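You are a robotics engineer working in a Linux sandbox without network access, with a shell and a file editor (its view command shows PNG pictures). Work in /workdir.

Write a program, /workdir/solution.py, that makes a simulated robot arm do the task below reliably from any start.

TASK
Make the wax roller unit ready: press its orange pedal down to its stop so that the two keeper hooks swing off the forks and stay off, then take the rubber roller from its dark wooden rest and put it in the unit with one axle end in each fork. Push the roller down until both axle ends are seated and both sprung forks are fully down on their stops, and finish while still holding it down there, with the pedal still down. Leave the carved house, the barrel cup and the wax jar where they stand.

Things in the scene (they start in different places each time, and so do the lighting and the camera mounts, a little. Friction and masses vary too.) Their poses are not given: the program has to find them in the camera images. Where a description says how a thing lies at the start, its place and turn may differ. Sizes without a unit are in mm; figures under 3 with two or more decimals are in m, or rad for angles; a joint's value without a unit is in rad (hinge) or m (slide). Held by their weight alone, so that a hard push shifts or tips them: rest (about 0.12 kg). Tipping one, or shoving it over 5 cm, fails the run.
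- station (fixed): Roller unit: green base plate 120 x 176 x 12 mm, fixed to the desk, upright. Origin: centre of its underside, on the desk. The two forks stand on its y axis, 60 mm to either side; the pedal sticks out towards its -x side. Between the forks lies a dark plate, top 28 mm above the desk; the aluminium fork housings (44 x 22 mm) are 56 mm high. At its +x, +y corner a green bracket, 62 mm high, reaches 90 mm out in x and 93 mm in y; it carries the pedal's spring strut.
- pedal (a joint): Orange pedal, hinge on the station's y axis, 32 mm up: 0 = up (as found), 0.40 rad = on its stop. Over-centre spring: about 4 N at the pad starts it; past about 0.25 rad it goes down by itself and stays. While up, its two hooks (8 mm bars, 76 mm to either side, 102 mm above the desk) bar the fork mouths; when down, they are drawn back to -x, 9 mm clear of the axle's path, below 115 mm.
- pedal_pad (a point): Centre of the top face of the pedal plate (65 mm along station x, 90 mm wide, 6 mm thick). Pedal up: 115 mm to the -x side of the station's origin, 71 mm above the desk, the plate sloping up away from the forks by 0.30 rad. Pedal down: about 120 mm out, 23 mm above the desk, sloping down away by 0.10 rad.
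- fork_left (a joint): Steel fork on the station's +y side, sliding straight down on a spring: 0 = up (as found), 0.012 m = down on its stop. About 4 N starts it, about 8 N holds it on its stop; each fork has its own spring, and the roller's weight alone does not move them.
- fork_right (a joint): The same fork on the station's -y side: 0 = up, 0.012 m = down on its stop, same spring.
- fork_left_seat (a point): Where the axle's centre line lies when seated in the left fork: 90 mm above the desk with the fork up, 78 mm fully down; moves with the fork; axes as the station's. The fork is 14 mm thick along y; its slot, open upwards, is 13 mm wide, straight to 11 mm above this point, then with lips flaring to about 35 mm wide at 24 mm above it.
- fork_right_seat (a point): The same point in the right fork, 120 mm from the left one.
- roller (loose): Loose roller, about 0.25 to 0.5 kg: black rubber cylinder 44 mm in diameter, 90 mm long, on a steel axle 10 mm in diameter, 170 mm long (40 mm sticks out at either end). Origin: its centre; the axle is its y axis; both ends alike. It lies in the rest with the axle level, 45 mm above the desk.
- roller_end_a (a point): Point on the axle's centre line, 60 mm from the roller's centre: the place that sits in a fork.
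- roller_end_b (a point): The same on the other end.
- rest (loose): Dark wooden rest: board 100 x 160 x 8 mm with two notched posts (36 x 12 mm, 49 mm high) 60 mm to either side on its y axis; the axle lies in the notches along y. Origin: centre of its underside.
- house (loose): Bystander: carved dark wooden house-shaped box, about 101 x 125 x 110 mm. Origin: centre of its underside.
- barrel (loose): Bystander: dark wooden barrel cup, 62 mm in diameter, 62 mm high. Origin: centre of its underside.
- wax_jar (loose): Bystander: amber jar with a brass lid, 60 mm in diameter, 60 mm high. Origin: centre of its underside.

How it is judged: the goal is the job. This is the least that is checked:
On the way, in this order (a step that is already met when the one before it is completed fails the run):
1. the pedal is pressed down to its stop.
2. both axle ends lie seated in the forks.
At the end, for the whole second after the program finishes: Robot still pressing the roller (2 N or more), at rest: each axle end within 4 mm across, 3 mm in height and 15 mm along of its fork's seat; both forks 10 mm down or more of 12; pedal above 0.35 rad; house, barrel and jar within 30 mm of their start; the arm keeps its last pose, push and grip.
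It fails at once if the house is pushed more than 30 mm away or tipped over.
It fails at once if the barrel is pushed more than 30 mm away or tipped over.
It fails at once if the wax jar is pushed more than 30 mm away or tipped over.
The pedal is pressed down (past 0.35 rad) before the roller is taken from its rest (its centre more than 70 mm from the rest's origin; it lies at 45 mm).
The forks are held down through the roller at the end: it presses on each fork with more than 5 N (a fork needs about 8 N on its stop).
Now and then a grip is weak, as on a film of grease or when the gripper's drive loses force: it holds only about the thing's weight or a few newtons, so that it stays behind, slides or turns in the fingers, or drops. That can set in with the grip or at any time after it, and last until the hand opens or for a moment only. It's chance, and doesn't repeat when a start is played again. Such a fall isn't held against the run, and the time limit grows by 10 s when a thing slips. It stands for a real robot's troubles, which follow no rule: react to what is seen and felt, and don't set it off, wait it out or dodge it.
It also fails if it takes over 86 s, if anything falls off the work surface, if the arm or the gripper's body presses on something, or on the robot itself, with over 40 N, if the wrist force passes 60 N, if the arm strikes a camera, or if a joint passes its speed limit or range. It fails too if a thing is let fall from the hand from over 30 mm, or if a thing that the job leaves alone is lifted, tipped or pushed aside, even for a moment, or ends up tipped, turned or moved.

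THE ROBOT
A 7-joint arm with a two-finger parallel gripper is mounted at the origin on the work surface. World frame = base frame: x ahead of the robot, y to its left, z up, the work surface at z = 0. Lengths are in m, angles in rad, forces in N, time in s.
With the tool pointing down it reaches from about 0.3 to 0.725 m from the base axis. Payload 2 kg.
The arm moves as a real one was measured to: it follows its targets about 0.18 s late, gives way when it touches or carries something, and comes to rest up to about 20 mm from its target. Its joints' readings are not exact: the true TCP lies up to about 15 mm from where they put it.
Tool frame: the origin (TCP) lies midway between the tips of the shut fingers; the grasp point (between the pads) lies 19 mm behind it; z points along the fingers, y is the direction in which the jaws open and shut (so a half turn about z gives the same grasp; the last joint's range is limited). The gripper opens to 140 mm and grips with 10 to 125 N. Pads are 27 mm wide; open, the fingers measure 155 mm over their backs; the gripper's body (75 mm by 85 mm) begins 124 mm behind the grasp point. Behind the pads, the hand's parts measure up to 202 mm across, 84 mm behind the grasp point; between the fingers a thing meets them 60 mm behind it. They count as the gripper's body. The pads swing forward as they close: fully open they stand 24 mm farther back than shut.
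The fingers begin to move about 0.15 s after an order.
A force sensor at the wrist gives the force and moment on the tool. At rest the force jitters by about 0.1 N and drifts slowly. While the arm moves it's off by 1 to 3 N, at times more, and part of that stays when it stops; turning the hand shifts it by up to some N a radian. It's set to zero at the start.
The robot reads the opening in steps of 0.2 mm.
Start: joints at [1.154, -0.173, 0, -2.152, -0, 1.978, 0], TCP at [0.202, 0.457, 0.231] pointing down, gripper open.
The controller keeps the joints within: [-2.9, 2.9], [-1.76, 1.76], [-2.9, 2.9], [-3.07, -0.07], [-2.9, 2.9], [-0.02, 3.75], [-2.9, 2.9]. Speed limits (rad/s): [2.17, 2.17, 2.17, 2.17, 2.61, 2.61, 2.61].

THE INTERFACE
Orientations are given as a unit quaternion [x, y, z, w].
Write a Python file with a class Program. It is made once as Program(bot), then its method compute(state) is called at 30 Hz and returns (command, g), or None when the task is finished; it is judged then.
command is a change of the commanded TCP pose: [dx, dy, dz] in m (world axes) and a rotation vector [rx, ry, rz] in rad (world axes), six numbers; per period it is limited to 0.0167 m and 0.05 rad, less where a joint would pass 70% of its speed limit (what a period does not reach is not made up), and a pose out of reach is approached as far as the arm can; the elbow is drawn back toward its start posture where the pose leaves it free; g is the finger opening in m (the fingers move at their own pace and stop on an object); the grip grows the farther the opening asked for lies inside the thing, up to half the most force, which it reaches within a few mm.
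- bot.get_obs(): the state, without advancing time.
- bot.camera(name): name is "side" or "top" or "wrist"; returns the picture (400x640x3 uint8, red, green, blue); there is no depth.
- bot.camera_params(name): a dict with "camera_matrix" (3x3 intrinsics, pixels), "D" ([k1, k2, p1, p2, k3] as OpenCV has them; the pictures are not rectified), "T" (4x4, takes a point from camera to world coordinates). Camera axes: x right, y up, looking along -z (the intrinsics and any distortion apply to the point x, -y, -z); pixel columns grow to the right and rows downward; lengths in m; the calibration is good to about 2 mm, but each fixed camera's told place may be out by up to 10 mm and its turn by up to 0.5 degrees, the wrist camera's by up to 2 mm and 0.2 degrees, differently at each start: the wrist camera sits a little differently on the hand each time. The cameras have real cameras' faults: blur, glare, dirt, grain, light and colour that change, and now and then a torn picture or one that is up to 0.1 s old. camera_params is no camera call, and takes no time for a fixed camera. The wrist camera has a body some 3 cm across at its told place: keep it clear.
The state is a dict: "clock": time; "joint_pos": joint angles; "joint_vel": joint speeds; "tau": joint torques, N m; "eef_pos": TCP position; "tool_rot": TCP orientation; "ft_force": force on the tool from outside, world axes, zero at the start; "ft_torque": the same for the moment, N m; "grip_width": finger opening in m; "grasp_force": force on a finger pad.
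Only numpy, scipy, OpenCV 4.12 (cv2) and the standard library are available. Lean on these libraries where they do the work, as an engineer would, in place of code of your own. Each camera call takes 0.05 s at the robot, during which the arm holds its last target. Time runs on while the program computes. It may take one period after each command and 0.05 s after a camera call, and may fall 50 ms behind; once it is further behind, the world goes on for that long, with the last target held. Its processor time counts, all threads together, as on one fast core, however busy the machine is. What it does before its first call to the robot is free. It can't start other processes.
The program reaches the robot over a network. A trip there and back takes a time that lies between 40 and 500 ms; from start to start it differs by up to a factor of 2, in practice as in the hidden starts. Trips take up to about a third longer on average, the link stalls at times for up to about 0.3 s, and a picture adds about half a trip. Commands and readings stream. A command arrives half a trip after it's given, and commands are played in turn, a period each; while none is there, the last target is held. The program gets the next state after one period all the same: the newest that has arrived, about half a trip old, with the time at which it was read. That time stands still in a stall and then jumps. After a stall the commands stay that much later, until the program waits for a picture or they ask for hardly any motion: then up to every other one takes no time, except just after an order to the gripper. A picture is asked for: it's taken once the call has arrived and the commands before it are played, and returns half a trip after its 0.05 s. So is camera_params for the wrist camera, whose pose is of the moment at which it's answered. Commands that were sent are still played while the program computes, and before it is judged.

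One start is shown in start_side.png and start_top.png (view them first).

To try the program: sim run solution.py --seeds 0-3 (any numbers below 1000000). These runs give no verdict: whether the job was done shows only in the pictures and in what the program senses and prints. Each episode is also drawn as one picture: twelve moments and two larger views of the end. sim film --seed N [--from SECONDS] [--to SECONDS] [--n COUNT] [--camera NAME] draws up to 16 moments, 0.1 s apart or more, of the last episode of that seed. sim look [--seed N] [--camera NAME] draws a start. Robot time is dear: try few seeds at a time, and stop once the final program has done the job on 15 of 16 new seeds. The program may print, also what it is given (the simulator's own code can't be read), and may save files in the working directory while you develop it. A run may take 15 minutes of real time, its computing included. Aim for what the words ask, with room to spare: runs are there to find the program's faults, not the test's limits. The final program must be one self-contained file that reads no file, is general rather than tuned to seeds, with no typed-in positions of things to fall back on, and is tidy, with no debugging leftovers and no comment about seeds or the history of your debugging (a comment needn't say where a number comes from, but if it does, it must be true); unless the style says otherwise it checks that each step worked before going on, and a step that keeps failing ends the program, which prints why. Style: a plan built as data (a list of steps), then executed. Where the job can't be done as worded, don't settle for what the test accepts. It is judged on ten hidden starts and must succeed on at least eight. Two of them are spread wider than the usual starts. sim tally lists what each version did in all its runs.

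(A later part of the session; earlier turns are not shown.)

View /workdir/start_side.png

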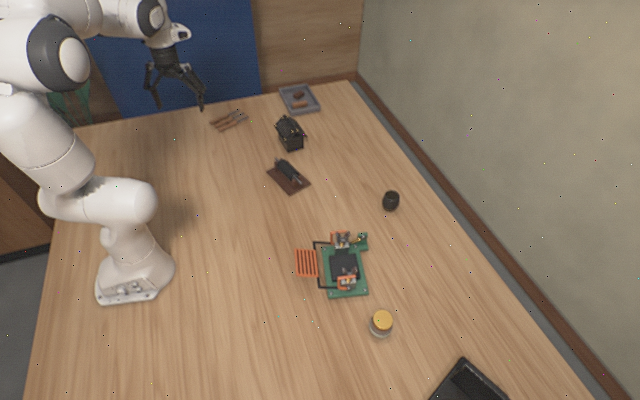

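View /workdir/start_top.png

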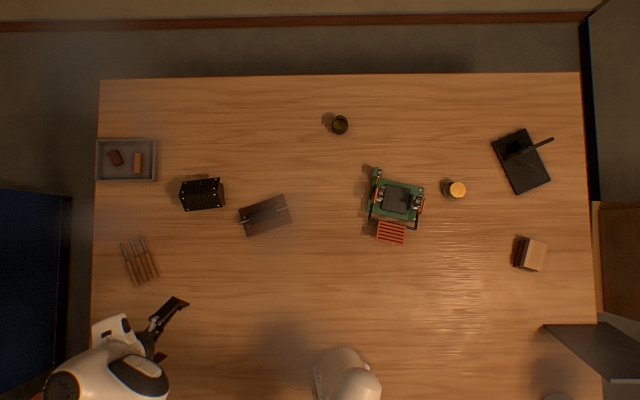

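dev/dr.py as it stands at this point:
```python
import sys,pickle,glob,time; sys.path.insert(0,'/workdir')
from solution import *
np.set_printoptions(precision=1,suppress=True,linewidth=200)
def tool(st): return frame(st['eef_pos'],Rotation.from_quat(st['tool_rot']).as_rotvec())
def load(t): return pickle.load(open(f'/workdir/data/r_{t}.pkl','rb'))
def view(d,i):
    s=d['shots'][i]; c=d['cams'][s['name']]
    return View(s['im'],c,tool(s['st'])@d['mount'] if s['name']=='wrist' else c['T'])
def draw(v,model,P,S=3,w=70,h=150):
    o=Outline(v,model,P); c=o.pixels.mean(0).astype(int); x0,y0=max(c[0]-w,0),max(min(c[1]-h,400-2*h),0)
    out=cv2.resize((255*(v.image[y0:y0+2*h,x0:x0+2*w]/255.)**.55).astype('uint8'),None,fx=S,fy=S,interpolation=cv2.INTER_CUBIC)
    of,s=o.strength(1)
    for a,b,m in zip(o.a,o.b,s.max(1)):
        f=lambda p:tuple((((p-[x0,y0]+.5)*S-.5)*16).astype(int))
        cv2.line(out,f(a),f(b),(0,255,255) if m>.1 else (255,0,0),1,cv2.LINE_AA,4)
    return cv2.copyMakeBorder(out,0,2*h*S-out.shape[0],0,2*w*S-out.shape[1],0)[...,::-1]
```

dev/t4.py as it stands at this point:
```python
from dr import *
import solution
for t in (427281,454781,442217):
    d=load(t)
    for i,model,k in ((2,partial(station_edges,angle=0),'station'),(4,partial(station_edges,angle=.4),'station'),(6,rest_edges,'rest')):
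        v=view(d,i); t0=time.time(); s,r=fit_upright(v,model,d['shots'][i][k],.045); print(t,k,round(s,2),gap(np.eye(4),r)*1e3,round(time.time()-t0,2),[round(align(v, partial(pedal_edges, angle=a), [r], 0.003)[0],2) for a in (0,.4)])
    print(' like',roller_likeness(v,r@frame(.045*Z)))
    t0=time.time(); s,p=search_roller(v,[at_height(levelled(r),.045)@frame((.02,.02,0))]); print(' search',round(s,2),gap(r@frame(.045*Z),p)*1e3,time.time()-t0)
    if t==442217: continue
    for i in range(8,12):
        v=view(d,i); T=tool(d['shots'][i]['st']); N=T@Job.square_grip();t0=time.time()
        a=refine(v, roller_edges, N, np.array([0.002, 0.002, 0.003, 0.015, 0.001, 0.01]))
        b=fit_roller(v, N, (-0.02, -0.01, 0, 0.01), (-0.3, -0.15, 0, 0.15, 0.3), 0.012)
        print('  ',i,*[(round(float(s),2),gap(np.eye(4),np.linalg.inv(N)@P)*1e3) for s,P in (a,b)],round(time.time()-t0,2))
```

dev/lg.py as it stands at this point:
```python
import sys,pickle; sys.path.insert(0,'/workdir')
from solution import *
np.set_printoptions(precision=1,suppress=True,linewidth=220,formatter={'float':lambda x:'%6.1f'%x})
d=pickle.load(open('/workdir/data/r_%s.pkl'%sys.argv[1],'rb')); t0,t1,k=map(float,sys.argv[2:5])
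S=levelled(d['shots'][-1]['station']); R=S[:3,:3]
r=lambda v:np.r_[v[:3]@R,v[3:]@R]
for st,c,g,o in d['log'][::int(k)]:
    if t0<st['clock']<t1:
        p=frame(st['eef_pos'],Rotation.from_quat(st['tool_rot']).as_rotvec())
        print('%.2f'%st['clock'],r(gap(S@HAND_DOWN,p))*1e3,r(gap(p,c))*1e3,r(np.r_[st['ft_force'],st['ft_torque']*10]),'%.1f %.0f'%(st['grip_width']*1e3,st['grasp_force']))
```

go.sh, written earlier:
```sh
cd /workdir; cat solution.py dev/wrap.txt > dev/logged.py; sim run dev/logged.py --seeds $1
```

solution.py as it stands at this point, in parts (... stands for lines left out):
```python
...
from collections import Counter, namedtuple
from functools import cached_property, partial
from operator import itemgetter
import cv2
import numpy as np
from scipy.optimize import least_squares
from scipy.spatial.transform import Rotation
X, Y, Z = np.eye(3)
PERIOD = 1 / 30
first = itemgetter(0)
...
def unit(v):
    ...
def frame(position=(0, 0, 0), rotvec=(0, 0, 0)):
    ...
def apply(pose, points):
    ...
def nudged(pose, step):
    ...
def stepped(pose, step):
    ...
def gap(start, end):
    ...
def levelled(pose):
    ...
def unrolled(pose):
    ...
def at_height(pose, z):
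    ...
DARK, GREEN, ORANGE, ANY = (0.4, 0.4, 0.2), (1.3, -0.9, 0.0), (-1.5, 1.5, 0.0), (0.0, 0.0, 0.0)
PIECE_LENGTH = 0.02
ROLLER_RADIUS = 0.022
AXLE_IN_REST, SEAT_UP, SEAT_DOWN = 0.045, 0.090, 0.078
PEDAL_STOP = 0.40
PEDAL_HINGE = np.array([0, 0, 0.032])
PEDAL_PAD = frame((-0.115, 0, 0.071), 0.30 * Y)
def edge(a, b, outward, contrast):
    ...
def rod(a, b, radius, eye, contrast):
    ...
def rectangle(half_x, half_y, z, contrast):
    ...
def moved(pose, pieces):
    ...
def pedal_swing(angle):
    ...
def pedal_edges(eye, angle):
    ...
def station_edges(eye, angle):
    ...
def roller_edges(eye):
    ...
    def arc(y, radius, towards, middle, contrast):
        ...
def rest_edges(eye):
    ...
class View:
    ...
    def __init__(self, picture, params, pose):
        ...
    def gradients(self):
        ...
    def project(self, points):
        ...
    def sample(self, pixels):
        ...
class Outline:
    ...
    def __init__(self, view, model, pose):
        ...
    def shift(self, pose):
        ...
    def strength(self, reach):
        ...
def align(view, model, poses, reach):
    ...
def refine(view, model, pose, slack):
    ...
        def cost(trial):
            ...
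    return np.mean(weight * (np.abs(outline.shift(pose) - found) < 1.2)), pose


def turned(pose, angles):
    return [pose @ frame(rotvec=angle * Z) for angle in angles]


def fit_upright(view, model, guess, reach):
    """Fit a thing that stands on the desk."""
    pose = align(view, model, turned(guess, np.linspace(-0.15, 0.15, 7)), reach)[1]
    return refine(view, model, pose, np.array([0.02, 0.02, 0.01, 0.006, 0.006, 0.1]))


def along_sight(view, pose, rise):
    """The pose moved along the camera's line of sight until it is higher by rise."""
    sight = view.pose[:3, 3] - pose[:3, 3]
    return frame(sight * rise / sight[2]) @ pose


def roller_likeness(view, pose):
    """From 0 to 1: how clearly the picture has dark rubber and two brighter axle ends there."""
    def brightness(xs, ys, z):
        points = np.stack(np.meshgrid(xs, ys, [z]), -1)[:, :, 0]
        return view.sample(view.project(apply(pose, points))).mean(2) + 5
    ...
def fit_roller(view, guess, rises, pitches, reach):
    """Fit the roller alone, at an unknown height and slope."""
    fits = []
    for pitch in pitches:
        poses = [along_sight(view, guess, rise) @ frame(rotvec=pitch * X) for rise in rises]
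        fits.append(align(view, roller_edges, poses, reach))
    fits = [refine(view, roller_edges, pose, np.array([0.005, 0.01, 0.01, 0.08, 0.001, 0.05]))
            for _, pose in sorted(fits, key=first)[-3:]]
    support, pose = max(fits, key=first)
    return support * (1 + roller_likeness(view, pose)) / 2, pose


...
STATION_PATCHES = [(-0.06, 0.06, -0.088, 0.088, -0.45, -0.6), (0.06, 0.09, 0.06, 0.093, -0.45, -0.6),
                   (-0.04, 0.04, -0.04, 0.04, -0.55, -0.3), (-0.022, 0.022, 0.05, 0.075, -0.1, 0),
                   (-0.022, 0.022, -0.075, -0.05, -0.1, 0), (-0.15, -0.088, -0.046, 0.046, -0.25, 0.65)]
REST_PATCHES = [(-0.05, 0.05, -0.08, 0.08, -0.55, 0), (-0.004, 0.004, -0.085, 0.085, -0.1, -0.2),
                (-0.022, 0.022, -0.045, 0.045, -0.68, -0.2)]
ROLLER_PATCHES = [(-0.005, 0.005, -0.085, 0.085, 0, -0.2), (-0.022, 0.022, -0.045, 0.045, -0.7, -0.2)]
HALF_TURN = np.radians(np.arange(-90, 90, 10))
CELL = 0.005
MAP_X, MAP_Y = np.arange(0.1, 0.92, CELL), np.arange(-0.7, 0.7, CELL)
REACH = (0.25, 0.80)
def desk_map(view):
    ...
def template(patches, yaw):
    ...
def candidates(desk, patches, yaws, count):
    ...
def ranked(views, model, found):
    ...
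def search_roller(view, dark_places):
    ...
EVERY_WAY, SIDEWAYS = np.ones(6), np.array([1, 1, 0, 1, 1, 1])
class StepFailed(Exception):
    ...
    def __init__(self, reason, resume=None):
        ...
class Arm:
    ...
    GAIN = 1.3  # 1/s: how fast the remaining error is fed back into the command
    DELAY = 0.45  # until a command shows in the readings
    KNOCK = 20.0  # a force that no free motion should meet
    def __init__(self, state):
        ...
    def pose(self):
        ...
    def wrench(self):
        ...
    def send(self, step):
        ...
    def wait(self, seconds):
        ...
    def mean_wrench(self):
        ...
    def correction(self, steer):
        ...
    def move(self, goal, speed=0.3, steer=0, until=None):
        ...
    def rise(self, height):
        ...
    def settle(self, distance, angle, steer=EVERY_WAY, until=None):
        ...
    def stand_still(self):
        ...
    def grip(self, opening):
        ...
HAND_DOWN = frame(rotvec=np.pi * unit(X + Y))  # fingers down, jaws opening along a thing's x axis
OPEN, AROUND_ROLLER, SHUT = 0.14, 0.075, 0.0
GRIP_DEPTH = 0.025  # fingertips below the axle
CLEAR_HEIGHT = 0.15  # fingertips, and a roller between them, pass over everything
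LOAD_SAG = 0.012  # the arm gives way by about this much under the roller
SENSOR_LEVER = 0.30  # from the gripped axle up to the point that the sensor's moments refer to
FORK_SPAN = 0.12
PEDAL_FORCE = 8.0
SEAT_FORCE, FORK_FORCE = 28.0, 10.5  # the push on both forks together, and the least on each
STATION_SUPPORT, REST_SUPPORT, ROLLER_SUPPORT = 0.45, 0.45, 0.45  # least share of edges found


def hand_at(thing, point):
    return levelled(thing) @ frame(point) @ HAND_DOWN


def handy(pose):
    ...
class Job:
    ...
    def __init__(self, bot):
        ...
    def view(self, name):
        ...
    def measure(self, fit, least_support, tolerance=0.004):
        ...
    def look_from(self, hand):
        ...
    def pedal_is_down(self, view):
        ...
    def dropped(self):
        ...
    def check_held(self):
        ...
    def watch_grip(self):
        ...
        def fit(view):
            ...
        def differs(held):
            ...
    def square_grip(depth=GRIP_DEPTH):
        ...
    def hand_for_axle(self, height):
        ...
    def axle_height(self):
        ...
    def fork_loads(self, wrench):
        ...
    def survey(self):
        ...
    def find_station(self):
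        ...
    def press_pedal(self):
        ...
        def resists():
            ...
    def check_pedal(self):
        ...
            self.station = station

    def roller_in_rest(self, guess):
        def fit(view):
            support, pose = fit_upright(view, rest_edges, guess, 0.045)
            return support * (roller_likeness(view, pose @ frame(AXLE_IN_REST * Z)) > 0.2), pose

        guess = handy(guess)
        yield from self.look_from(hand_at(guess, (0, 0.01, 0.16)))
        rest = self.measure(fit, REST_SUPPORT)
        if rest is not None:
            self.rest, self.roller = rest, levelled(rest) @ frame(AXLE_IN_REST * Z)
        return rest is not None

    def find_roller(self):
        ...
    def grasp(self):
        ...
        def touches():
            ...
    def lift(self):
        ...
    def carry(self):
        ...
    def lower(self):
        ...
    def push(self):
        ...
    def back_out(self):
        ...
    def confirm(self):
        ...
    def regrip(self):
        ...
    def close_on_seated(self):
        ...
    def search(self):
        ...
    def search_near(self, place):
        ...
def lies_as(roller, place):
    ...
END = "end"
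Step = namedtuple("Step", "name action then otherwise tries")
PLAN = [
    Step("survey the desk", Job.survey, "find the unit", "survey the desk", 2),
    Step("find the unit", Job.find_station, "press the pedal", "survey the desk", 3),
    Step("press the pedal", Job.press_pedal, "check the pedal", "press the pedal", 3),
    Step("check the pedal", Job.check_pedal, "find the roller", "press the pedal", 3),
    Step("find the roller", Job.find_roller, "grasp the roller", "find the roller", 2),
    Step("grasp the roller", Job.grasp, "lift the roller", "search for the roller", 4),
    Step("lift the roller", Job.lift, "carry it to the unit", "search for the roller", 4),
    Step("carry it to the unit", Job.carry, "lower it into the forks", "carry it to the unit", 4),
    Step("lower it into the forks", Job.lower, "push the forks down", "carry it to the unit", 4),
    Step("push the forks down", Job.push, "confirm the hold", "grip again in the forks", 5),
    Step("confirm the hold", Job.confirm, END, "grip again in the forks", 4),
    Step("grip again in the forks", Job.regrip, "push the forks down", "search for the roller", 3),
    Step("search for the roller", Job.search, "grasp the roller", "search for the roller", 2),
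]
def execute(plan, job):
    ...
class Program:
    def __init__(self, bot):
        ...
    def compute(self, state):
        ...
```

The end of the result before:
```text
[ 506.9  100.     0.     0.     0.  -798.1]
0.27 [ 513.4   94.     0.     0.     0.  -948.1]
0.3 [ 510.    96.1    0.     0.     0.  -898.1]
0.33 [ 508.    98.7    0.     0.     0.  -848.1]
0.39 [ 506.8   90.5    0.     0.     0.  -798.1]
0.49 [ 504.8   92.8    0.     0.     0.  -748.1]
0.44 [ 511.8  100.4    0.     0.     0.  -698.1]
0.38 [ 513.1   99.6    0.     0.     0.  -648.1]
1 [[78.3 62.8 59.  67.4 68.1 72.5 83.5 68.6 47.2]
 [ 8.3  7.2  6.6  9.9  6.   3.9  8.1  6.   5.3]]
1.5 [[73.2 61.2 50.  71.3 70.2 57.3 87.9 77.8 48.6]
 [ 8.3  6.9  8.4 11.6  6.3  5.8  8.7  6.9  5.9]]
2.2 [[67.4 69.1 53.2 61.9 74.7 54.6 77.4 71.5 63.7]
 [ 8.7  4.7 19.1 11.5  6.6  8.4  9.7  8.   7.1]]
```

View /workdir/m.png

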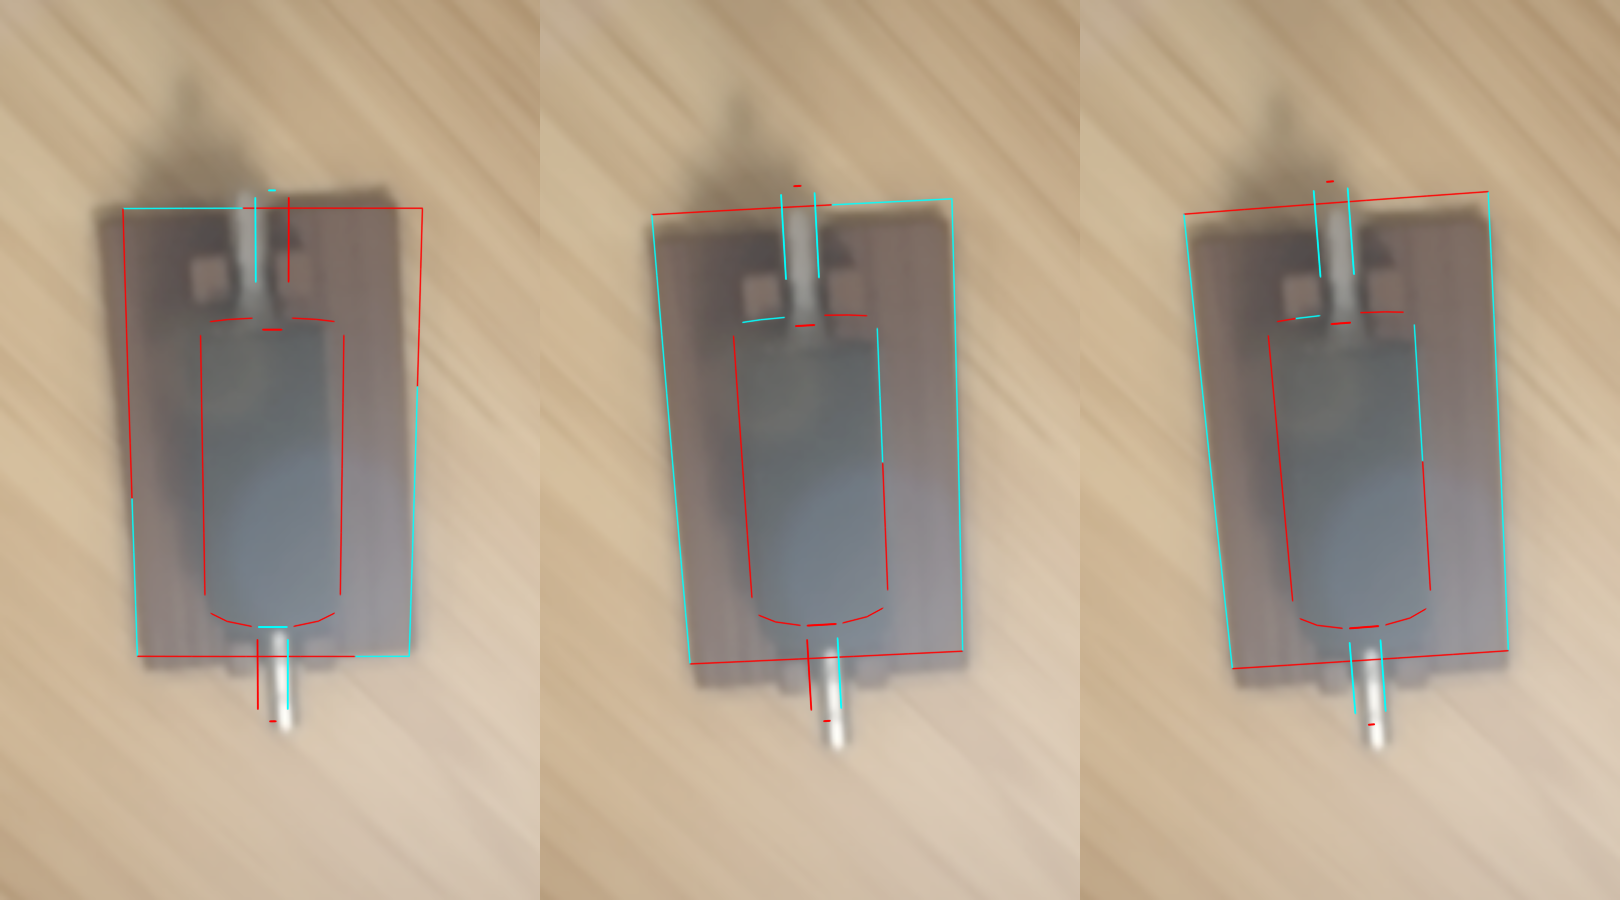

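```bash
cd /workdir/dev; cat > t6.py <<'E'
from dr import *
np.set_printoptions(precision=2)
d=load(442217); v=view(d,6); g=d['shots'][6]['rest']
for P in (frame((.5094,.0979,.0058),-.727*Z),frame((.510,.099,0),-.748*Z),frame((.5048,.0928,0),-.748*Z)):
    o=Outline(v,rest_edges,P)
    gr=cv2.remap(v.gradients[DARK],np.float32(o.pixels[None]),None,1)[0]
    print((gr*o.normal).sum(1)); print(align(v,rest_edges,[P],.001)[0])
o=Outline(v,rest_edges,frame((.5094,.0979,.0058),-.727*Z)); print(o.strength(8)[1][[9,10,22,23],::2])
E
python3 t6.py
```

```text
[ 0.23  0.26  0.26  0.2   0.19  0.2   0.16  0.16  0.04  0.03 -0.01  0.11  0.06  0.25  0.23  0.24  0.22  0.23  0.24  0.19  0.18  0.13  0.08  0.17  0.14  0.18  0.09  0.09  0.07  0.05  0.02  0.01  0.01
  0.05  0.07  0.   -0.07 -0.02  0.04  0.04  0.04 -0.14 -0.3  -0.14 -0.3  -0.08 -0.08 -0.08  0.02  0.    0.01  0.05  0.28  0.28  0.28 -0.16  0.12 -0.16  0.12 -0.12 -0.12 -0.12]
0.5855853019222137
[ 0.2   0.25  0.27  0.2   0.17  0.17  0.11  0.08 -0.03 -0.02 -0.01  0.09  0.06  0.11  0.13  0.16  0.16  0.19  0.23  0.19  0.19  0.14  0.04  0.09  0.13  0.1   0.08  0.08  0.07  0.05  0.04  0.    0.
  0.04  0.07  0.03 -0.06 -0.02  0.03  0.03  0.03 -0.31 -0.27 -0.31 -0.27 -0.08 -0.08 -0.08  0.01 -0.   -0.01  0.06  0.21  0.21  0.21 -0.39  0.05 -0.39  0.05 -0.02 -0.02 -0.02]
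0.5062755307843608
[ 0.24  0.27  0.25  0.2   0.17  0.14  0.11  0.07  0.17  0.15 -0.04  0.07  0.08  0.13  0.14  0.16  0.21  0.2   0.21  0.22  0.19  0.    0.06  0.12  0.02  0.    0.1   0.09  0.07  0.05  0.02 -0.01  0.
  0.02  0.05  0.07  0.09  0.12  0.06  0.06  0.06 -0.27 -0.26 -0.27 -0.26  0.05  0.05  0.05  0.02  0.01  0.    0.01  0.    0.    0.   -0.33  0.1  -0.33  0.1   0.02  0.02  0.02]
0.49158551616053425
[[0.02 0.02 0.01 0.   0.   0.   0.   0.01 0.05 0.09 0.16 0.27 0.35 0.33 0.23 0.12 0.05]
 [0.   0.01 0.01 0.01 0.02 0.03 0.05 0.07 0.07 0.06 0.05 0.03 0.03 0.04 0.04 0.03 0.03]
 [0.04 0.04 0.03 0.02 0.01 0.03 0.06 0.09 0.09 0.08 0.08 0.11 0.12 0.09 0.05 0.02 0.01]
 [0.06 0.03 0.02 0.01 0.01 0.03 0.06 0.09 0.11 0.11 0.1  0.08 0.06 0.04 0.02 0.01 0.  ]]
```

```bash
cd /workdir; python3 - <<'E'
s=open('solution.py').read()
def sub(a,b,new):
    global s
    i=s.index(a); j=s.index(b,i) if b else len(s); s=s[:i]+new+s[j:]
sub("def fit_upright","def along_sight",'''def fit_upright(view, model, guess, reach):
    """Fit a thing that stands on the desk: first over a wide area, then again around the result."""
    slack = np.array([0.02, 0.02, 0.01, 0.006, 0.006, 0.1])
    pose = align(view, model, turned(levelled(guess), np.linspace(-0.16, 0.16, 11)), reach)[1]
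    fits = [refine(view, model, pose, slack)]
    for rise in (-0.007, 0, 0.007):
        pose = align(view, model, [along_sight(view, levelled(fits[0][1]), rise)], 0.012)[1]
        fits.append(refine(view, model, pose, slack))
    return max(fits, key=first)


''')
s=s.replace("        guess = handy(guess)\n","        guess = at_height(handy(guess), self.station[2, 3])\n")
s=s.replace("    support, pose = max(fits, key=first)\n    return support * (1 + roller_likeness(view, pose)) / 2, pose",
"    support, pose = max(fits, key=lambda fit: fit[0] - 0.25 * abs(fit[1][2, 1] - guess[2, 1]))\n    return support * (1 + roller_likeness(view, pose)) / 2, pose")
s=s.replace("= 0.45, 0.45, 0.45","= 0.42, 0.40, 0.42")
open('solution.py','w').write(s)
E
cd dev; python3 t4.py | grep -v '^   '; bash go.sh 0,2,9,11,39,32 || true
```

```text
427281 station 0.81 [610.5 268.1   8.4   0.   -6.2 256. ] 0.2 [np.float64(0.87), np.float64(0.45)]
427281 station 0.64 [611.5 267.5   6.9   0.7  -1.8 256.5] 0.19 [np.float64(0.25), np.float64(0.67)]
427281 rest 0.59 [516.  -24.9   6.6  -3.5   2.4 107. ] 0.16 [np.float64(0.07), np.float64(0.06)]
 like 1.0
 search 0.65 [ 0.1  0.2 -0.9  2.2 -2.3 -0.6] 0.7899093627929688
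454781 station 0.67 [497.8 197.9   9.9  -2.8  -6.1  36.5] 0.19 [np.float64(0.74), np.float64(0.49)]
454781 station 0.67 [498.  199.2   5.7  -3.    0.4  34.9] 0.19 [np.float64(0.31), np.float64(0.73)]
454781 rest 0.73 [ 450.5 -157.5    3.8   -0.5   -6.3 -362.8] 0.15 [np.float64(0.07), np.float64(0.05)]
 like 1.0
 search 0.71 [ -1.3   0.8  -0.8  35.7  -6.9 -25. ] 0.7409858703613281
442217 station 0.83 [ 667.4 -156.8    8.1   -3.3   -4.6 -258.1] 0.19 [np.float64(0.77), np.float64(0.37)]
442217 station 0.69 [ 668.1 -156.     5.8   -6.7   -0.1 -257.5] 0.19 [np.float64(0.25), np.float64(0.7)]
442217 rest 0.65 [ 509.4   97.8    5.     0.7    1.  -726.1] 0.15 [np.float64(0.06), np.float64(0.04)]
 like 0.7373831
 search 0.51 [ -41.6  -44.3  -19.4   25.     0.5 1604.7] 0.7220406532287598
seed 0: ran (42.81 s, 2.16 s of it while the program computed)
  peaks (forces smoothed over 0.04 s; joint_speed as a share of its limit): {'wrist_N': 25.02, 'joint_speed': 0.44}
  printed:
    tag 449734
      0.1 s: survey the desk
      1.5 s: find the unit
           up 0.77 [ 556. -207.    9.   -1.   -7. -304.]
           up 0.74 [ 556. -207.    9.   -1.   -7. -305.]
      8.1 s: press the pedal
     13.2 s: check the pedal
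           up 0.69 [ 557. -207.    7.   -3.   -1. -301.]
           up 0.64 [ 557. -207.    7.   -3.   -2. -301.]
     15.7 s: find the roller
           up 0.62 [654. 258.   9.   0.   2. 119.]
           up 0.61 [655. 258.   9.   2.   2. 121.]
     20.6 s: grasp the roller
     25.4 s: lift the roller
           ro 0.62 [654. 265.  70.  51.  -8. 105.]
     27.4 s: carry it to the unit
           ro 0.64 [ 551. -198.  173.   48.   16. -313.]
     33.4 s: lower it into the forks
     37.5 s: push the forks down
     40.7 s: confirm the hold
    Seated: 13.9 N and 13.9 N on the forks, axle 79 mm up
seed 2: ran (40.35 s, 2.24 s of it while the program computed)
  peaks (forces smoothed over 0.04 s; joint_speed as a share of its limit): {'wrist_N': 24.83, 'joint_speed': 0.54}
  printed:
    tag 442217
      0.2 s: survey the desk
      1.6 s: find the unit
           up 0.86 [ 667. -157.    8.   -5.   -5. -258.]
           up 0.87 [ 667. -157.    8.   -4.   -5. -259.]
      8.5 s: press the pedal
     13.7 s: check the pedal
           up 0.69 [ 668. -156.    6.   -6.    0. -253.]
           up 0.67 [ 668. -156.    6.   -5.   -0. -255.]
     16.4 s: find the roller
           up 0.68 [ 509.   98.    5.   -1.    1. -727.]
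           up 0.67 [ 509.   98.    5.   -0.    0. -727.]
     19.5 s: grasp the roller
     23.8 s: lift the roller
           ro 0.68 [ 512.  100.   73.   34.  -23. -721.]
     25.5 s: carry it to the unit
           ro 0.6 [ 666. -151.  176.   30.  -15. -285.]
     30.5 s: lower it into the forks
     34.7 s: push the forks down
     38.2 s: confirm the hold
    Seated: 12.9 N and 14.6 N on the forks, axle 78 mm up
seed 9: ran (45.18 s, 2.24 s of it while the program computed)
  peaks (forces smoothed over 0.04 s; joint_speed as a share of its limit): {'wrist_N': 23.25, 'joint_speed': 0.44}
  printed:
    tag 442256
      0.1 s: survey the desk
      1.5 s: find the unit
           up 0.79 [537. 102.   9.  -4.  -4. 154.]
           up 0.8 [537. 102.   9.  -4.  -4. 155.]
      6.8 s: press the pedal
     11.8 s: check the pedal
           up 0.7 [537. 104.   6.  -8.   0. 150.]
           up 0.67 [537. 104.   6.  -7.   1. 153.]
     14.3 s: find the roller
           up 0.63 [ 643. -209.    7.   -3.   -2.  560.]
           up 0.62 [ 642. -209.    8.   -4.   -2.  560.]
     18.6 s: grasp the roller
     22.5 s: lift the roller
           ro 0.66 [ 641. -208.   74.  -18.  -12.  565.]
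     24.1 s: carry it to the unit
           ro 0.59 [534. 104. 174.   7.  22. 165.]
     27.7 s: lower it into the forks
     32.7 s: push the forks down
           ro 0.65 [543. 110. 156.  16. -15. 154.]
    Failed to push the forks down: the axle did not go into the slots
     37.0 s: lower it into the forks
     39.8 s: push the forks down
     43.3 s: confirm the hold
    Seated: 14.1 N and 12.3 N on the forks, axle 78 mm up
seed 11: ran (44.53 s, 2.23 s of it while the program computed)
  peaks (forces smoothed over 0.04 s; joint_speed as a share of its limit): {'wrist_N': 25.74, 'joint_speed': 0.41}
  printed:
    tag 434138
      0.1 s: survey the desk
      1.8 s: find the unit
           up 0.7 [ 510. -284.    6.   -5.   -2. -299.]
           up 0.7 [ 510. -284.    6.   -5.   -1. -298.]
      8.9 s: press the pedal
     13.8 s: check the pedal
           up 0.67 [ 511. -281.    4.   -5.    1. -288.]
           up 0.69 [ 511. -282.    5.   -5.    0. -294.]
     16.6 s: find the roller
           up 0.64 [ 659.  121.    8.   -1.    2. -509.]
           up 0.61 [ 659.  122.    8.   -2.    2. -509.]
     21.5 s: grasp the roller
     28.4 s: lift the roller
           ro 0.72 [ 661.  125.   77.   48.  -25. -507.]
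     30.1 s: carry it to the unit
           ro 0.68 [ 501. -277.  178.   50.   10. -320.]
     35.7 s: lower it into the forks
     38.9 s: push the forks down
     42.4 s: confirm the hold
    Seated: 13.7 N and 14.3 N on the forks, axle 80 mm up
seed 39: ran (48.11 s, 2.25 s of it while the program computed)
  peaks (forces smoothed over 0.04 s; joint_speed as a share of its limit): {'wrist_N': 23.32, 'joint_speed': 0.44}
  printed:
    tag 445162
      0.1 s: survey the desk
      1.7 s: find the unit
           up 0.66 [ 567.  134.   10.   -2.   -5. -134.]
           up 0.68 [ 567.  134.   10.   -2.   -4. -134.]
      7.3 s: press the pedal
     12.7 s: check the pedal
           up 0.71 [ 568.  135.    6.   -4.    2. -132.]
           up 0.69 [ 568.  135.    6.   -4.    2. -132.]
     15.9 s: find the roller
           up 0.61 [ 512. -206.    5.   -2.   -3. -253.]
           up 0.57 [ 512. -205.    4.   -2.   -1. -255.]
     19.1 s: grasp the roller
     23.5 s: lift the roller
           ro 0.7 [ 512. -200.   72.  -20.   -7. -259.]
     25.7 s: carry it to the unit
           ro 0.66 [ 564.  137.  173.   22.  -13. -123.]
     31.1 s: lower it into the forks
     35.2 s: push the forks down
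           ro 0.68 [ 571.  145.  143.  156.  -29. -142.]
    Failed to push the forks down: the axle did not go into the slots
     39.8 s: lower it into the forks
     42.7 s: push the forks down
     46.0 s: confirm the hold
    Seated: 13.0 N and 13.4 N on the forks, axle 79 mm up
seed 32: ran (48.77 s, 2.29 s of it while the program computed)
  peaks (forces smoothed over 0.04 s; joint_speed as a share of its limit): {'wrist_N': 22.77, 'joint_speed': 0.4}
  printed:
    tag 455266
      0.1 s: survey the desk
      1.5 s: find the unit
           up 0.76 [ 500.  319.   10.   -2.   -5. -121.]
           up 0.77 [ 500.  319.   10.   -1.   -5. -120.]
      6.2 s: press the pedal
     11.7 s: check the pedal
           up 0.73 [ 501.  321.    5.   -6.    2. -115.]
           up 0.71 [ 501.  321.    5.   -6.    2. -117.]
     14.4 s: find the roller
           up 0.67 [ 527. -210.    7.    1.   -5.  122.]
           up 0.65 [ 527. -210.    7.    1.   -5.  122.]
     19.5 s: grasp the roller
     23.9 s: lift the roller
           ro 0.79 [ 532. -205.   73.    2.  -13.  128.]
     25.9 s: carry it to the unit
           ro 0.74 [505. 325. 163. 172. -23. -63.]
     32.3 s: lower it into the forks
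     36.2 s: push the forks down
           ro 0.77 [ 505.  326.  156.   -9.  -15. -117.]
    Failed to push the forks down: the axle did not go into the slots
     40.5 s: lower it into the forks
     43.4 s: push the forks down
     46.7 s: confirm the hold
    Seated: 12.6 N and 13.9 N on the forks, axle 79 mm up
seed 0 drawn, picture: /workdir/pics/film_14_0.png
seed 2 drawn, picture: /workdir/pics/film_14_2.png
seed 9 drawn, picture: /workdir/pics/film_14_9.png
seed 11 drawn, picture: /workdir/pics/film_14_11.png
seed 32 drawn, picture: /workdir/pics/film_14_32.png
seed 39 drawn, picture: /workdir/pics/film_14_39.png
6 run
```

```bash
cd /workdir/dev; python3 lg.py 442256 27.5 36.5 5; echo; python3 lg.py 455266 34 39.5 5; echo; python3 lg.py 434138 21 29 8
```

```text
27.92 [  -1.0   -1.9  143.7    6.3   20.3   38.8] [   3.1   -5.3   12.1  -24.4  -35.4  -17.9] [   0.1    0.9   -4.7   -1.2   -1.4   -0.2] 41.5 62
28.08 [  -1.0   -1.8  143.7    6.3   20.3   39.0] [   3.3   -5.2    5.8  -26.3  -39.9  -24.3] [  -0.0    0.8   -4.8   -1.1   -1.3    0.1] 41.5 62
28.27 [  -0.4   -1.7  142.9    6.1   17.3   35.6] [   2.8   -5.1   -2.5  -27.9  -41.0  -27.0] [   0.3    0.9   -4.6   -1.0   -1.3   -0.1] 41.5 62
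28.43 [  -0.2   -1.5  138.8    4.2   11.7   29.9] [   2.7   -5.2   -7.9  -27.8  -38.4  -26.2] [   0.1    1.0   -4.3   -1.1   -1.3   -0.2] 41.5 62
28.59 [  -1.5   -1.4  131.5    1.2    6.0   23.8] [   4.2   -5.2   -7.6  -25.9  -34.5  -23.6] [   0.2    1.0   -5.4   -0.8   -1.0    0.0] 41.5 62
28.76 [  -3.6   -1.5  123.5   -1.5    1.5   18.5] [   6.7   -5.0   -1.7  -23.6  -30.6  -20.3] [  -0.2    1.3   -4.7   -0.7   -0.5   -0.2] 41.5 62
28.93 [  -5.1   -1.6  116.5   -3.3   -0.9   14.5] [   8.2   -4.9    5.3  -21.9  -28.2  -16.3] [  -0.9    0.4   -5.3   -0.7   -0.4   -0.1] 41.5 62
29.10 [  -5.2   -1.5  113.1   -3.7   -0.8   12.4] [   8.4   -5.0    8.7  -21.5  -28.2  -14.2] [   0.1    0.8   -4.8   -0.6   -0.7   -0.1] 41.5 62
29.26 [  -5.0   -1.6  112.8   -3.9   -1.3   12.0] [   8.5   -4.8    9.0  -21.2  -27.7  -13.9] [   0.2    0.8   -4.7   -0.7   -0.7   -0.1] 41.5 62
29.43 [  -4.9   -1.7  112.8   -4.2   -1.4   11.9] [   9.6   -4.6    9.0  -20.5  -27.3  -14.3] [  -0.0    0.8   -4.7   -0.8   -0.7    0.0] 41.5 62
29.57 [  -4.9   -1.8  112.8   -4.4   -1.5   11.8] [  10.6   -4.3    9.0  -19.8  -27.0  -14.7] [   0.1    0.9   -4.6   -0.5   -0.6    0.1] 41.5 62
29.76 [  -4.7   -1.8  112.8   -4.7   -1.9   11.6] [  11.5   -4.1    8.9  -19.1  -26.3  -14.8] [  -0.1    0.8   -4.4   -0.6   -0.6   -0.1] 41.5 62
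29.93 [  -4.6   -1.8  112.9   -4.9   -2.3   11.4] [  12.4   -3.9    8.9  -18.3  -25.6  -14.9] [   0.0    0.8   -4.3   -0.8   -0.5   -0.1] 41.5 62
30.10 [  -4.5   -1.9  112.7   -5.1   -2.5   11.2] [  13.2   -3.7    9.1  -17.5  -24.9  -15.0] [   0.0    0.8   -4.6   -0.6   -0.5   -0.2] 41.5 62
30.27 [  -4.4   -1.9  112.3   -5.2   -2.5   11.1] [  14.1   -3.4    9.5  -16.7  -24.5  -15.2] [   0.2    0.8   -4.3   -0.7   -0.6   -0.0] 41.5 62
30.43 [  -4.3   -1.9  111.9   -5.3   -2.3   11.0] [  15.0   -3.2    9.9  -16.0  -24.2  -15.4] [  -0.0    0.8   -4.6   -0.7   -0.5   -0.3] 41.5 62
30.59 [  -4.2   -1.9  111.5   -5.5   -2.1   11.0] [  15.8   -3.0   10.3  -15.1  -24.0  -15.6] [   0.1    0.7   -4.6   -0.7   -0.5    0.0] 41.5 62
30.77 [  -3.8   -1.9  111.2   -5.6   -2.1   11.0] [  16.3   -2.7   10.5  -14.3  -23.7  -15.9] [   0.1    1.1   -4.4   -0.7   -0.4   -0.1] 41.5 62
30.93 [  -2.8   -1.9  111.3   -5.6   -2.7   11.0] [  16.0   -2.5   10.5  -13.5  -22.6  -16.1] [   0.2    0.8   -4.6   -0.8   -0.4   -0.4] 41.5 62
31.08 [  -1.6   -1.9  111.2   -5.6   -3.3   11.0] [  15.3   -2.4   10.6  -12.8  -21.5  -16.3] [  -0.0    0.9   -4.3   -0.5   -0.6   -0.1] 41.5 62
31.26 [  -0.5   -1.9  111.1   -5.6   -3.7   10.9] [  14.3   -2.3   10.7  -12.5  -20.8  -16.4] [  -0.3    1.1   -4.7   -0.5   -0.4   -0.1] 41.5 62
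31.43 [   0.4   -1.9  111.0   -5.7   -4.0   10.9] [  13.4   -2.2   10.5  -12.2  -20.2  -16.5] [  -0.5    1.1   -4.3   -0.6   -0.5   -0.2] 41.5 62
31.60 [   0.8   -1.9  110.9   -5.8   -4.1   10.9] [  12.8   -2.0    7.9  -11.3  -19.3  -16.7] [  -0.5    1.0   -4.5   -0.8   -0.5   -0.0] 41.5 62
31.76 [   0.9   -1.9  110.8   -5.9   -4.0   10.9] [  12.6   -1.8    3.1  -10.3  -18.7  -16.9] [  -0.5    1.2   -4.6   -0.6   -0.6   -0.1] 41.5 62
31.93 [   0.3   -1.9  109.4   -6.1   -1.5   10.9] [  13.0   -1.5   -2.0   -9.3  -20.7  -17.0] [  -0.2    0.8   -4.5   -0.5   -0.4    0.0] 41.5 62
32.08 [   0.5   -1.9  106.3   -6.0    0.5   10.9] [  12.8   -1.3   -6.3   -8.5  -22.8  -17.2] [  -0.0    0.7   -4.9   -0.4   -0.6   -0.1] 41.5 62
32.27 [   1.9   -1.8  100.0   -5.6    1.4   10.9] [  11.1   -1.3   -7.4   -8.1  -24.0  -17.4] [  -0.2    0.9   -4.7   -0.5   -0.7   -0.3] 41.5 62
32.43 [   3.5   -1.7   93.1   -5.1    1.9   10.8] [   8.9   -1.2   -7.2   -7.8  -25.1  -17.6] [  -0.1    0.8   -4.3   -0.6   -0.7   -0.3] 41.5 62
32.59 [   4.9   -1.5   86.3   -4.7    2.1   10.8] [   6.5   -1.2   -5.7   -7.6  -25.9  -17.8] [  -0.2    1.2   -4.6   -0.7   -1.1   -0.1] 41.5 62
32.75 [   4.6   -1.5   82.7   -4.7    3.9   10.9] [   6.0   -1.3   -5.9   -6.3  -28.1  -18.0] [  -2.2    0.6    1.2    0.1    7.1    0.7] 41.5 62
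32.92 [   4.5   -1.4   82.1   -4.8    2.9   11.1] [   5.4   -1.4   -8.9   -3.6  -27.1  -18.1] [  -2.9    0.6    3.7   -0.1    9.0    0.1] 41.5 63
33.09 [   4.5   -1.4   80.9   -4.8    0.4   11.1] [   4.6   -1.5  -11.3   -1.7  -24.5  -18.2] [  -2.9    0.8    4.5    0.8    9.0    0.2] 41.5 63
33.27 [   3.6   -1.5   78.6   -4.7   -0.9   11.0] [   4.8   -1.6  -12.8    1.6  -23.2  -18.1] [  -2.7    1.6    4.4    2.8    9.1   -0.3] 41.5 63
33.43 [   3.7   -1.5   76.9   -4.6   -4.6   11.0] [   4.0   -1.5  -14.7    3.8  -19.5  -18.2] [  -3.2    1.5    6.0    3.0    9.0    0.0] 41.5 63
33.60 [   3.7   -1.5   75.4   -4.4   -7.8   11.0] [   3.1   -1.3  -16.9    5.9  -16.2  -18.2] [  -2.8    2.1    6.7    3.6    9.2    0.2] 41.5 63
33.77 [   3.7   -1.4   73.9   -3.3  -11.0    9.7] [   2.4   -1.2  -19.0    6.6  -13.0  -16.9] [  -2.7    1.8    8.2    3.5    9.0    0.8] 41.5 63
33.93 [   3.7   -1.3   72.3   -1.9  -14.2    8.0] [   1.7   -1.1  -21.1    7.8   -9.8  -15.3] [  -2.7    1.4    9.0    3.4    8.6    1.0] 41.5 63
34.10 [   3.7   -1.3   70.8   -0.8  -17.4    6.7] [   1.0   -1.0  -23.3    8.9   -6.6  -14.0] [  -2.8    1.4    9.6    3.0    8.4    1.4] 41.5 63
34.26 [   3.7   -1.2   69.4    0.6  -20.4    4.8] [   0.3   -1.0  -25.5   10.3   -3.6  -12.1] [  -2.1    1.4   10.2    2.7    8.5    2.0] 41.5 63
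34.43 [   3.6   -1.1   68.6    2.6  -21.7    1.9] [  -0.6   -1.0  -27.8   12.4   -2.3   -9.2] [  -4.1    1.1   13.8    3.1   12.2    2.4] 41.5 63
34.60 [   3.2   -1.1   67.9    5.3  -22.1   -2.1] [  -1.4   -1.2  -29.6   14.6   -1.9   -5.2] [  -4.6    0.6   16.1    3.6   14.9    1.8] 41.5 64
34.76 [   2.5   -1.0   67.1    9.8  -21.2   -8.8] [  -0.8   -1.3  -27.1   10.6   -2.8    1.4] [  -5.9    0.0   17.8    3.6   18.9   -0.4] 41.5 64
34.93 [   1.6   -0.9   64.3   15.4  -23.3  -11.1] [   0.8   -1.5  -16.5    2.5   -0.7    3.6] [  -5.1   -0.4   18.3    6.1   16.8    3.7] 41.5 64
35.08 [   1.6   -0.8   64.3   17.2  -23.3  -10.3] [   1.9   -1.5   -4.3   -3.2   -0.7    2.8] [  -5.0   -0.1   17.3    5.8   17.4    3.8] 41.5 64
35.27 [   1.8   -0.8   64.9   17.2  -24.2  -10.3] [   3.0   -1.6   10.1   -8.0    0.2    2.8] [  -6.1    0.7   13.9    5.9   20.1    4.0] 41.5 64
35.43 [   1.8   -0.7   66.2   17.2  -24.8  -10.0] [   4.5   -1.8   25.2  -13.2    0.8    2.6] [  -3.7    0.5    6.5    0.7   11.4    3.6] 41.5 63
35.60 [   1.3   -0.7   68.2   17.2  -23.4   -9.9] [   6.5   -1.9   39.5  -18.4   -0.6    2.5] [  -2.3    0.0    1.4    0.6    5.8    1.1] 41.5 62
35.76 [   1.1   -0.7   76.1   17.1  -17.9   -9.7] [   8.0   -1.9   46.2  -23.0   -6.1    2.3] [  -2.2   -0.5   -1.1   -3.2    5.7    1.3] 41.5 62
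35.92 [   2.7    0.6   87.0   17.3  -16.1   -7.2] [   7.4   -3.2   46.8  -26.8   -7.9   -0.2] [  -0.8    1.4   -4.8   -1.6   -0.0   -0.0] 41.5 62
36.10 [   5.3    2.8  100.1   15.8  -14.9   -0.7] [   5.4   -5.5   40.4  -27.4   -9.2   -6.7] [   0.8    0.8   -5.2   -1.1   -0.2   -0.0] 41.5 62
36.25 [   6.9    3.1  111.8   13.4  -15.3    3.2] [   3.9   -5.7   30.0  -25.3   -8.8  -10.5] [  -0.2    0.9   -3.9   -1.4   -0.3   -0.2] 41.5 62
36.42 [   8.0    2.8  121.6   11.3  -16.7    5.4] [   2.8   -5.5   20.1  -23.3   -7.5  -12.7] [   0.2    0.5   -4.3   -1.0    0.0   -0.2] 41.5 62
36.45 [   8.1    2.8  122.9   11.1  -16.9    5.7] [   2.7   -5.4   18.9  -23.0   -7.3  -13.0] [  -0.5    0.3   -4.3   -1.0   -0.2   -0.2] 41.5 62

34.13 [  -2.3   -3.1  110.0   -1.0   15.5    9.1] [   8.7    8.1   11.7   16.3  -23.0  -23.3] [   0.3    0.0   -4.3   -0.4   -1.2   -0.0] 41.5 62
34.29 [  -1.5   -2.7  110.1   -0.2   13.1    8.7] [   8.3    8.2   11.5   17.7  -23.1  -24.1] [   0.3    0.2   -4.3   -0.5   -1.2    0.0] 41.5 62
34.46 [  -0.5   -1.9  110.4    1.3    9.8    7.7] [   7.5    7.9   11.3   18.1  -21.6  -24.2] [   0.7   -0.3   -4.1   -0.6   -0.9   -0.1] 41.5 62
34.62 [   0.4   -1.2  110.6    2.7    6.7    6.6] [   6.6    7.3   11.0   17.3  -19.1  -23.6] [   0.5   -0.3   -4.3   -0.6   -0.9   -0.0] 41.5 62
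34.79 [   1.2   -0.7  110.8    3.8    4.2    5.7] [   5.7    6.8   10.6   16.7  -16.6  -22.9] [   0.4   -0.2   -4.2   -0.6   -0.9   -0.1] 41.5 62
34.94 [   1.6   -0.4  110.9    4.1    2.8    5.4] [   5.0    6.6    7.9   17.6  -15.3  -23.1] [   0.4   -0.3   -4.3   -0.5   -0.8   -0.2] 41.5 62
35.11 [   1.8   -0.5  110.9    3.7    2.2    5.3] [   4.4    6.7    3.1   19.1  -14.6  -23.5] [   0.1   -0.2   -4.1   -0.5   -0.6   -0.1] 41.5 62
35.30 [   2.3   -0.3  110.9    4.3    0.7    5.1] [   3.4    6.5   -3.1   19.7  -12.8  -23.8] [   0.5   -0.2   -3.9   -0.6   -0.7   -0.1] 41.5 62
35.46 [   2.9    0.6  108.7    5.9   -0.2    4.3] [   2.2    5.5   -8.1   18.9  -11.3  -23.4] [   0.3    0.3   -3.6   -0.4   -0.6   -0.2] 41.5 62
35.62 [   2.9    1.0  103.2    7.3   -0.1    3.5] [   1.6    4.8   -9.9   18.1  -10.8  -22.8] [   0.8   -0.1   -4.3   -0.7   -0.5   -0.3] 41.5 62
35.78 [   2.4    1.0   95.7    7.9    0.9    2.6] [   1.6    4.5   -9.0   17.8  -11.3  -21.9] [   0.2   -0.3   -4.0   -0.5   -0.6   -0.0] 41.5 62
35.97 [   1.6    0.8   87.3    8.5    1.9    1.6] [   1.9    4.5   -6.1   17.5  -12.0  -20.8] [   0.6   -0.1   -4.3   -0.8   -0.5   -0.1] 41.5 62
36.12 [   1.2    0.7   82.1    9.6    2.0    0.5] [   2.0    4.4   -4.4   16.4  -12.0  -19.3] [  -0.8   -1.3    0.6   -2.7    3.3    0.0] 41.5 62
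36.29 [   1.1    0.7   81.7   10.4    2.2   -0.7] [   1.6    3.9   -7.8   16.3  -12.2  -18.1] [  -1.3   -1.7    2.5   -4.2    4.9    0.2] 41.5 62
36.46 [   1.1    0.8   81.2   10.8    1.3   -0.7] [   1.1    3.5  -10.9   15.4  -11.3  -18.1] [  -1.5   -1.6    4.8   -5.7    6.0    0.3] 41.5 63
36.62 [   1.1    0.8   80.1   12.1   -0.2   -1.1] [   0.5    3.0  -13.4   13.4   -9.8  -17.7] [  -1.3   -1.8    5.6   -5.4    6.1    0.2] 41.5 63
36.80 [   1.1    0.9   78.3   14.0   -2.8   -1.2] [   0.0    2.6  -15.4   10.1   -7.2  -17.5] [  -1.5   -1.6    6.6   -5.2    5.8    0.3] 41.5 63
36.95 [   1.1    0.9   77.0   15.3   -4.9   -1.1] [  -0.5    2.1  -17.7    8.3   -5.0  -17.7] [  -1.3   -1.8    6.6   -5.1    5.8    0.1] 41.5 63
37.10 [   1.1    1.0   75.8   16.5   -7.0   -0.9] [  -1.0    1.7  -20.1    6.4   -2.9  -17.9] [  -1.2   -1.5    7.6   -4.8    5.3    0.0] 41.5 63
37.29 [   1.1    1.0   74.2   18.0   -9.6   -0.6] [  -1.5    1.3  -22.2    3.9   -0.3  -18.1] [  -1.3   -1.4    8.4   -4.7    5.1   -0.1] 41.5 63
37.47 [   1.1    1.1   72.7   19.6  -12.2   -0.5] [  -2.0    0.9  -24.4    1.5    2.2  -18.2] [  -1.2   -1.3    9.2   -4.4    4.7    0.0] 41.5 63
37.63 [   1.1    1.1   71.3   21.0  -14.4   -0.3] [  -2.5    0.5  -26.7   -0.6    4.5  -18.4] [  -0.7   -1.2   10.4   -4.5    4.5   -0.2] 41.5 63
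37.78 [   1.1    1.2   70.0   22.0  -16.1   -0.1] [  -2.9    0.1  -28.9   -1.7    6.2  -18.6] [  -1.3   -1.8   12.4   -5.2    5.8   -0.1] 41.5 63
37.97 [   1.2    1.2   69.7   22.1  -16.8   -0.0] [  -3.6   -0.5  -31.5   -0.8    6.9  -18.7] [  -2.1   -2.7   15.2   -6.8    8.7    0.0] 41.5 64
38.12 [   1.2    1.2   69.6   22.1  -17.1    0.1] [  -4.5   -1.4  -33.5    0.9    7.2  -18.7] [  -2.9   -3.5   18.0   -8.6   10.8   -0.1] 41.5 64
38.28 [   1.2    1.2   69.5   22.2  -17.2   -0.1] [  -4.3   -1.2  -30.2    0.8    7.3  -18.5] [  -3.8   -3.8   21.0  -10.2   13.7    0.2] 41.5 64
38.46 [   1.2    1.2   69.4   23.3  -17.6   -0.9] [  -3.7   -0.8  -21.5   -0.0    7.8  -17.7] [  -3.9   -4.0   22.0  -10.6   14.4    1.0] 41.5 64
38.60 [   1.2    1.2   69.5   24.0  -18.5   -1.0] [  -3.0   -0.2   -8.9   -0.3    8.6  -17.6] [  -3.4   -3.8   20.0   -9.5   12.5    0.8] 41.5 64
38.77 [   1.2    1.3   69.7   24.2  -18.7   -1.2] [  -2.1    0.5    6.2    0.0    8.8  -17.5] [  -2.7   -3.2   15.3   -8.1   10.4    0.8] 41.5 64
38.95 [   1.4    1.4   70.3   24.7  -19.4   -1.2] [  -1.2    1.2   21.8    0.0    9.5  -17.4] [  -2.8   -2.9   10.1   -9.1   10.1    1.0] 41.5 63
39.12 [   1.3    1.4   75.3   25.9  -21.4   -1.2] [  -0.2    2.1   33.0   -0.7   11.5  -17.4] [  -1.2   -1.6    6.7   -4.8    5.6    0.8] 41.5 63
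39.28 [   1.1    1.1   83.6   26.2  -21.6   -1.7] [   0.9    3.0   39.0   -0.5   11.7  -16.8] [   0.6   -0.3   -3.3   -0.6   -0.0   -0.2] 41.5 62
39.45 [  -0.3   -0.4   86.3   19.6  -13.3   -2.6] [   3.0    5.1   47.6    6.3    3.4  -16.1] [  -0.1   -0.4   -5.3   -1.7    0.5   -0.2] 41.5 62

21.75 [   9.4  431.3  155.5    6.2  -28.3 -158.0] [   4.6    1.3   -5.9    1.0   13.2  -15.8] [  -0.4   -0.2    0.2   -0.5    0.4   -0.0] 140.0 0
22.03 [   9.4  431.2  155.5    6.2  -28.2 -158.2] [  23.0   -3.8  -60.4    1.6   13.3  -44.9] [  -0.4    0.2    0.4   -0.3    0.6    0.1] 140.0 0
22.28 [  14.3  426.3  134.0    0.8  -18.3 -169.9] [  18.5    1.0  -40.2    6.0    2.8  -33.9] [  -0.2   -0.5    0.9   -0.3    0.5    0.1] 86.5 0
22.56 [  25.0  420.3   84.3   -6.3   -6.0 -185.7] [   7.9    7.3    9.5   11.9   -9.9  -19.4] [   0.6   -0.3   -1.8   -0.6   -0.4    0.2] 75.1 0
22.82 [  28.8  423.9   86.4   -0.2  -11.6 -186.0] [   3.9    6.1    7.4    7.9   -1.2  -29.5] [   0.0   -0.3    0.8   -0.4    0.0    0.0] 75.1 0
23.09 [  29.8  425.5   87.9    2.6  -13.4 -187.6] [   1.9    5.8    6.0    5.2    5.5  -38.4] [   0.2   -0.6    0.2   -0.6    0.4   -0.1] 75.1 0
23.36 [  29.5  427.5   88.5    5.5  -13.2 -194.1] [   1.1    4.7    5.4    1.3   10.3  -41.5] [   0.0   -0.1    0.1   -0.8    0.1    0.1] 75.1 0
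23.62 [  29.2  429.2   88.9    7.5  -13.1 -203.8] [   1.2    3.0    4.8   -1.1   11.6  -33.4] [  -0.3   -0.1    0.0   -0.7    0.3   -0.1] 75.1 0
23.91 [  29.1  430.3   89.3    8.8  -13.2 -212.7] [   0.4    1.5   -4.5   -4.9   16.6  -27.5] [  -0.3   -0.2    0.1   -0.7    0.2    0.0] 75.1 0
24.18 [  28.9  430.2   89.2    8.5  -12.4 -215.4] [  -0.2    1.0  -22.5   -7.2   20.6  -26.2] [  -0.4   -0.2    0.2   -0.8    0.3    0.0] 75.1 0
24.43 [  26.6  429.1   82.1    2.8   -3.4 -217.7] [   1.6    1.8  -36.1   -4.4   14.3  -24.3] [  -0.1    0.4    1.0   -0.5   -0.0   -0.1] 75.1 0
24.68 [  22.7  427.1   64.9   -7.8   13.1 -218.7] [   6.4    4.2  -35.4    5.3   -5.8  -23.2] [  -0.7   -0.6    0.2   -0.4   -0.3   -0.0] 75.1 0
24.93 [  23.7  427.6   45.2   -9.8   16.9 -219.1] [   6.5    4.1  -21.4    9.1  -14.8  -22.6] [   0.1   -0.7    0.2   -0.4   -0.6   -0.0] 75.1 0
25.21 [  26.0  428.9   28.1   -8.2   14.9 -219.3] [   4.1    2.9   -4.2    7.8  -12.7  -22.3] [  -0.1   -0.3    0.1   -0.3   -0.5    0.0] 75.1 0
25.51 [  27.8  429.8   22.5   -6.0   11.4 -219.7] [   2.2    1.8    1.5    6.6  -10.4  -21.8] [  -0.2   -0.6    0.4   -0.5   -0.2    0.1] 75.1 0
25.77 [  27.9  430.0   22.6   -5.6   10.9 -220.1] [   1.6    1.3    1.9    7.8  -13.9  -20.7] [  -0.1   -0.2    0.4   -0.3   -0.2   -0.2] 75.1 0
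26.03 [  28.9  430.4   22.7   -4.1    8.0 -220.2] [   0.0    0.4    2.1    8.1  -14.4  -19.8] [   0.0   -0.5    0.2   -0.4   -0.3    0.0] 75.1 0
26.30 [  29.7  430.7   21.8   -2.2    4.4 -220.1] [  -1.7   -0.5    3.5    7.5  -12.7  -19.1] [  -0.3   -0.6    0.2   -0.4   -0.2    0.0] 75.1 0
26.54 [  29.9  430.8   20.7   -1.0    1.9 -220.1] [  -3.0   -1.3    5.6    7.0  -11.2  -18.5] [  -0.1   -0.4    0.2   -0.4   -0.0   -0.0] 75.1 0
26.83 [  29.9  430.6   19.6   -0.3    0.2 -220.0] [  -4.1   -1.8    8.0    6.6   -9.7  -17.8] [  -0.0   -0.3    0.2   -0.5   -0.2   -0.1] 75.1 0
27.09 [  29.0  430.1   20.4   -0.1   -0.5 -220.1] [  -4.3   -1.8    8.5    6.6   -8.9  -17.0] [   0.1   -0.3    0.1   -0.5    0.2   -0.1] 75.1 0
27.35 [  27.9  429.5   22.1   -0.0   -0.9 -220.3] [  -3.8   -1.5    7.7    6.6   -8.2  -16.1] [  -0.2   -0.2   -0.0   -0.6    0.0    0.2] 75.1 0
27.61 [  27.1  429.0   23.4    0.1   -1.2 -220.4] [  -3.0   -1.1    6.6    6.6   -7.9  -15.7] [   0.1   -0.5   -0.1   -0.5   -0.1   -0.0] 75.1 0
27.87 [  26.5  428.7   24.1    0.1   -1.2 -220.6] [  -2.5   -0.8    5.9    6.6   -7.8  -15.6] [   0.2   -0.3    0.0   -0.7    0.1   -0.0] 75.1 0
28.09 [  26.3  428.6   24.1    0.0   -1.2 -220.7] [  -2.3   -0.7    5.8    6.6   -7.9  -15.4] [  -0.0   -0.2    0.1   -0.4   -0.1   -0.0] 69.0 0
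28.43 [  26.1  428.6   24.5    1.0   -1.7 -222.0] [  -2.1   -0.7    6.4    5.7   -7.3  -14.2] [  -0.1   -0.2    0.3   -0.7   -0.4   -0.1] 41.3 62
28.66 [  26.1  428.6   24.5    1.0   -1.7 -222.0] [  -2.1   -0.7   22.6    5.7   -7.3  -14.2] [   0.1   -0.1    0.1   -0.6   -0.5   -0.2] 41.3 62
28.97 [  26.2  428.7   24.8    1.3   -2.1 -222.0] [  -2.2   -0.7   40.1    5.4   -6.9  -14.2] [   0.1   -0.3   -3.0   -0.7   -0.1    0.0] 41.3 62
```

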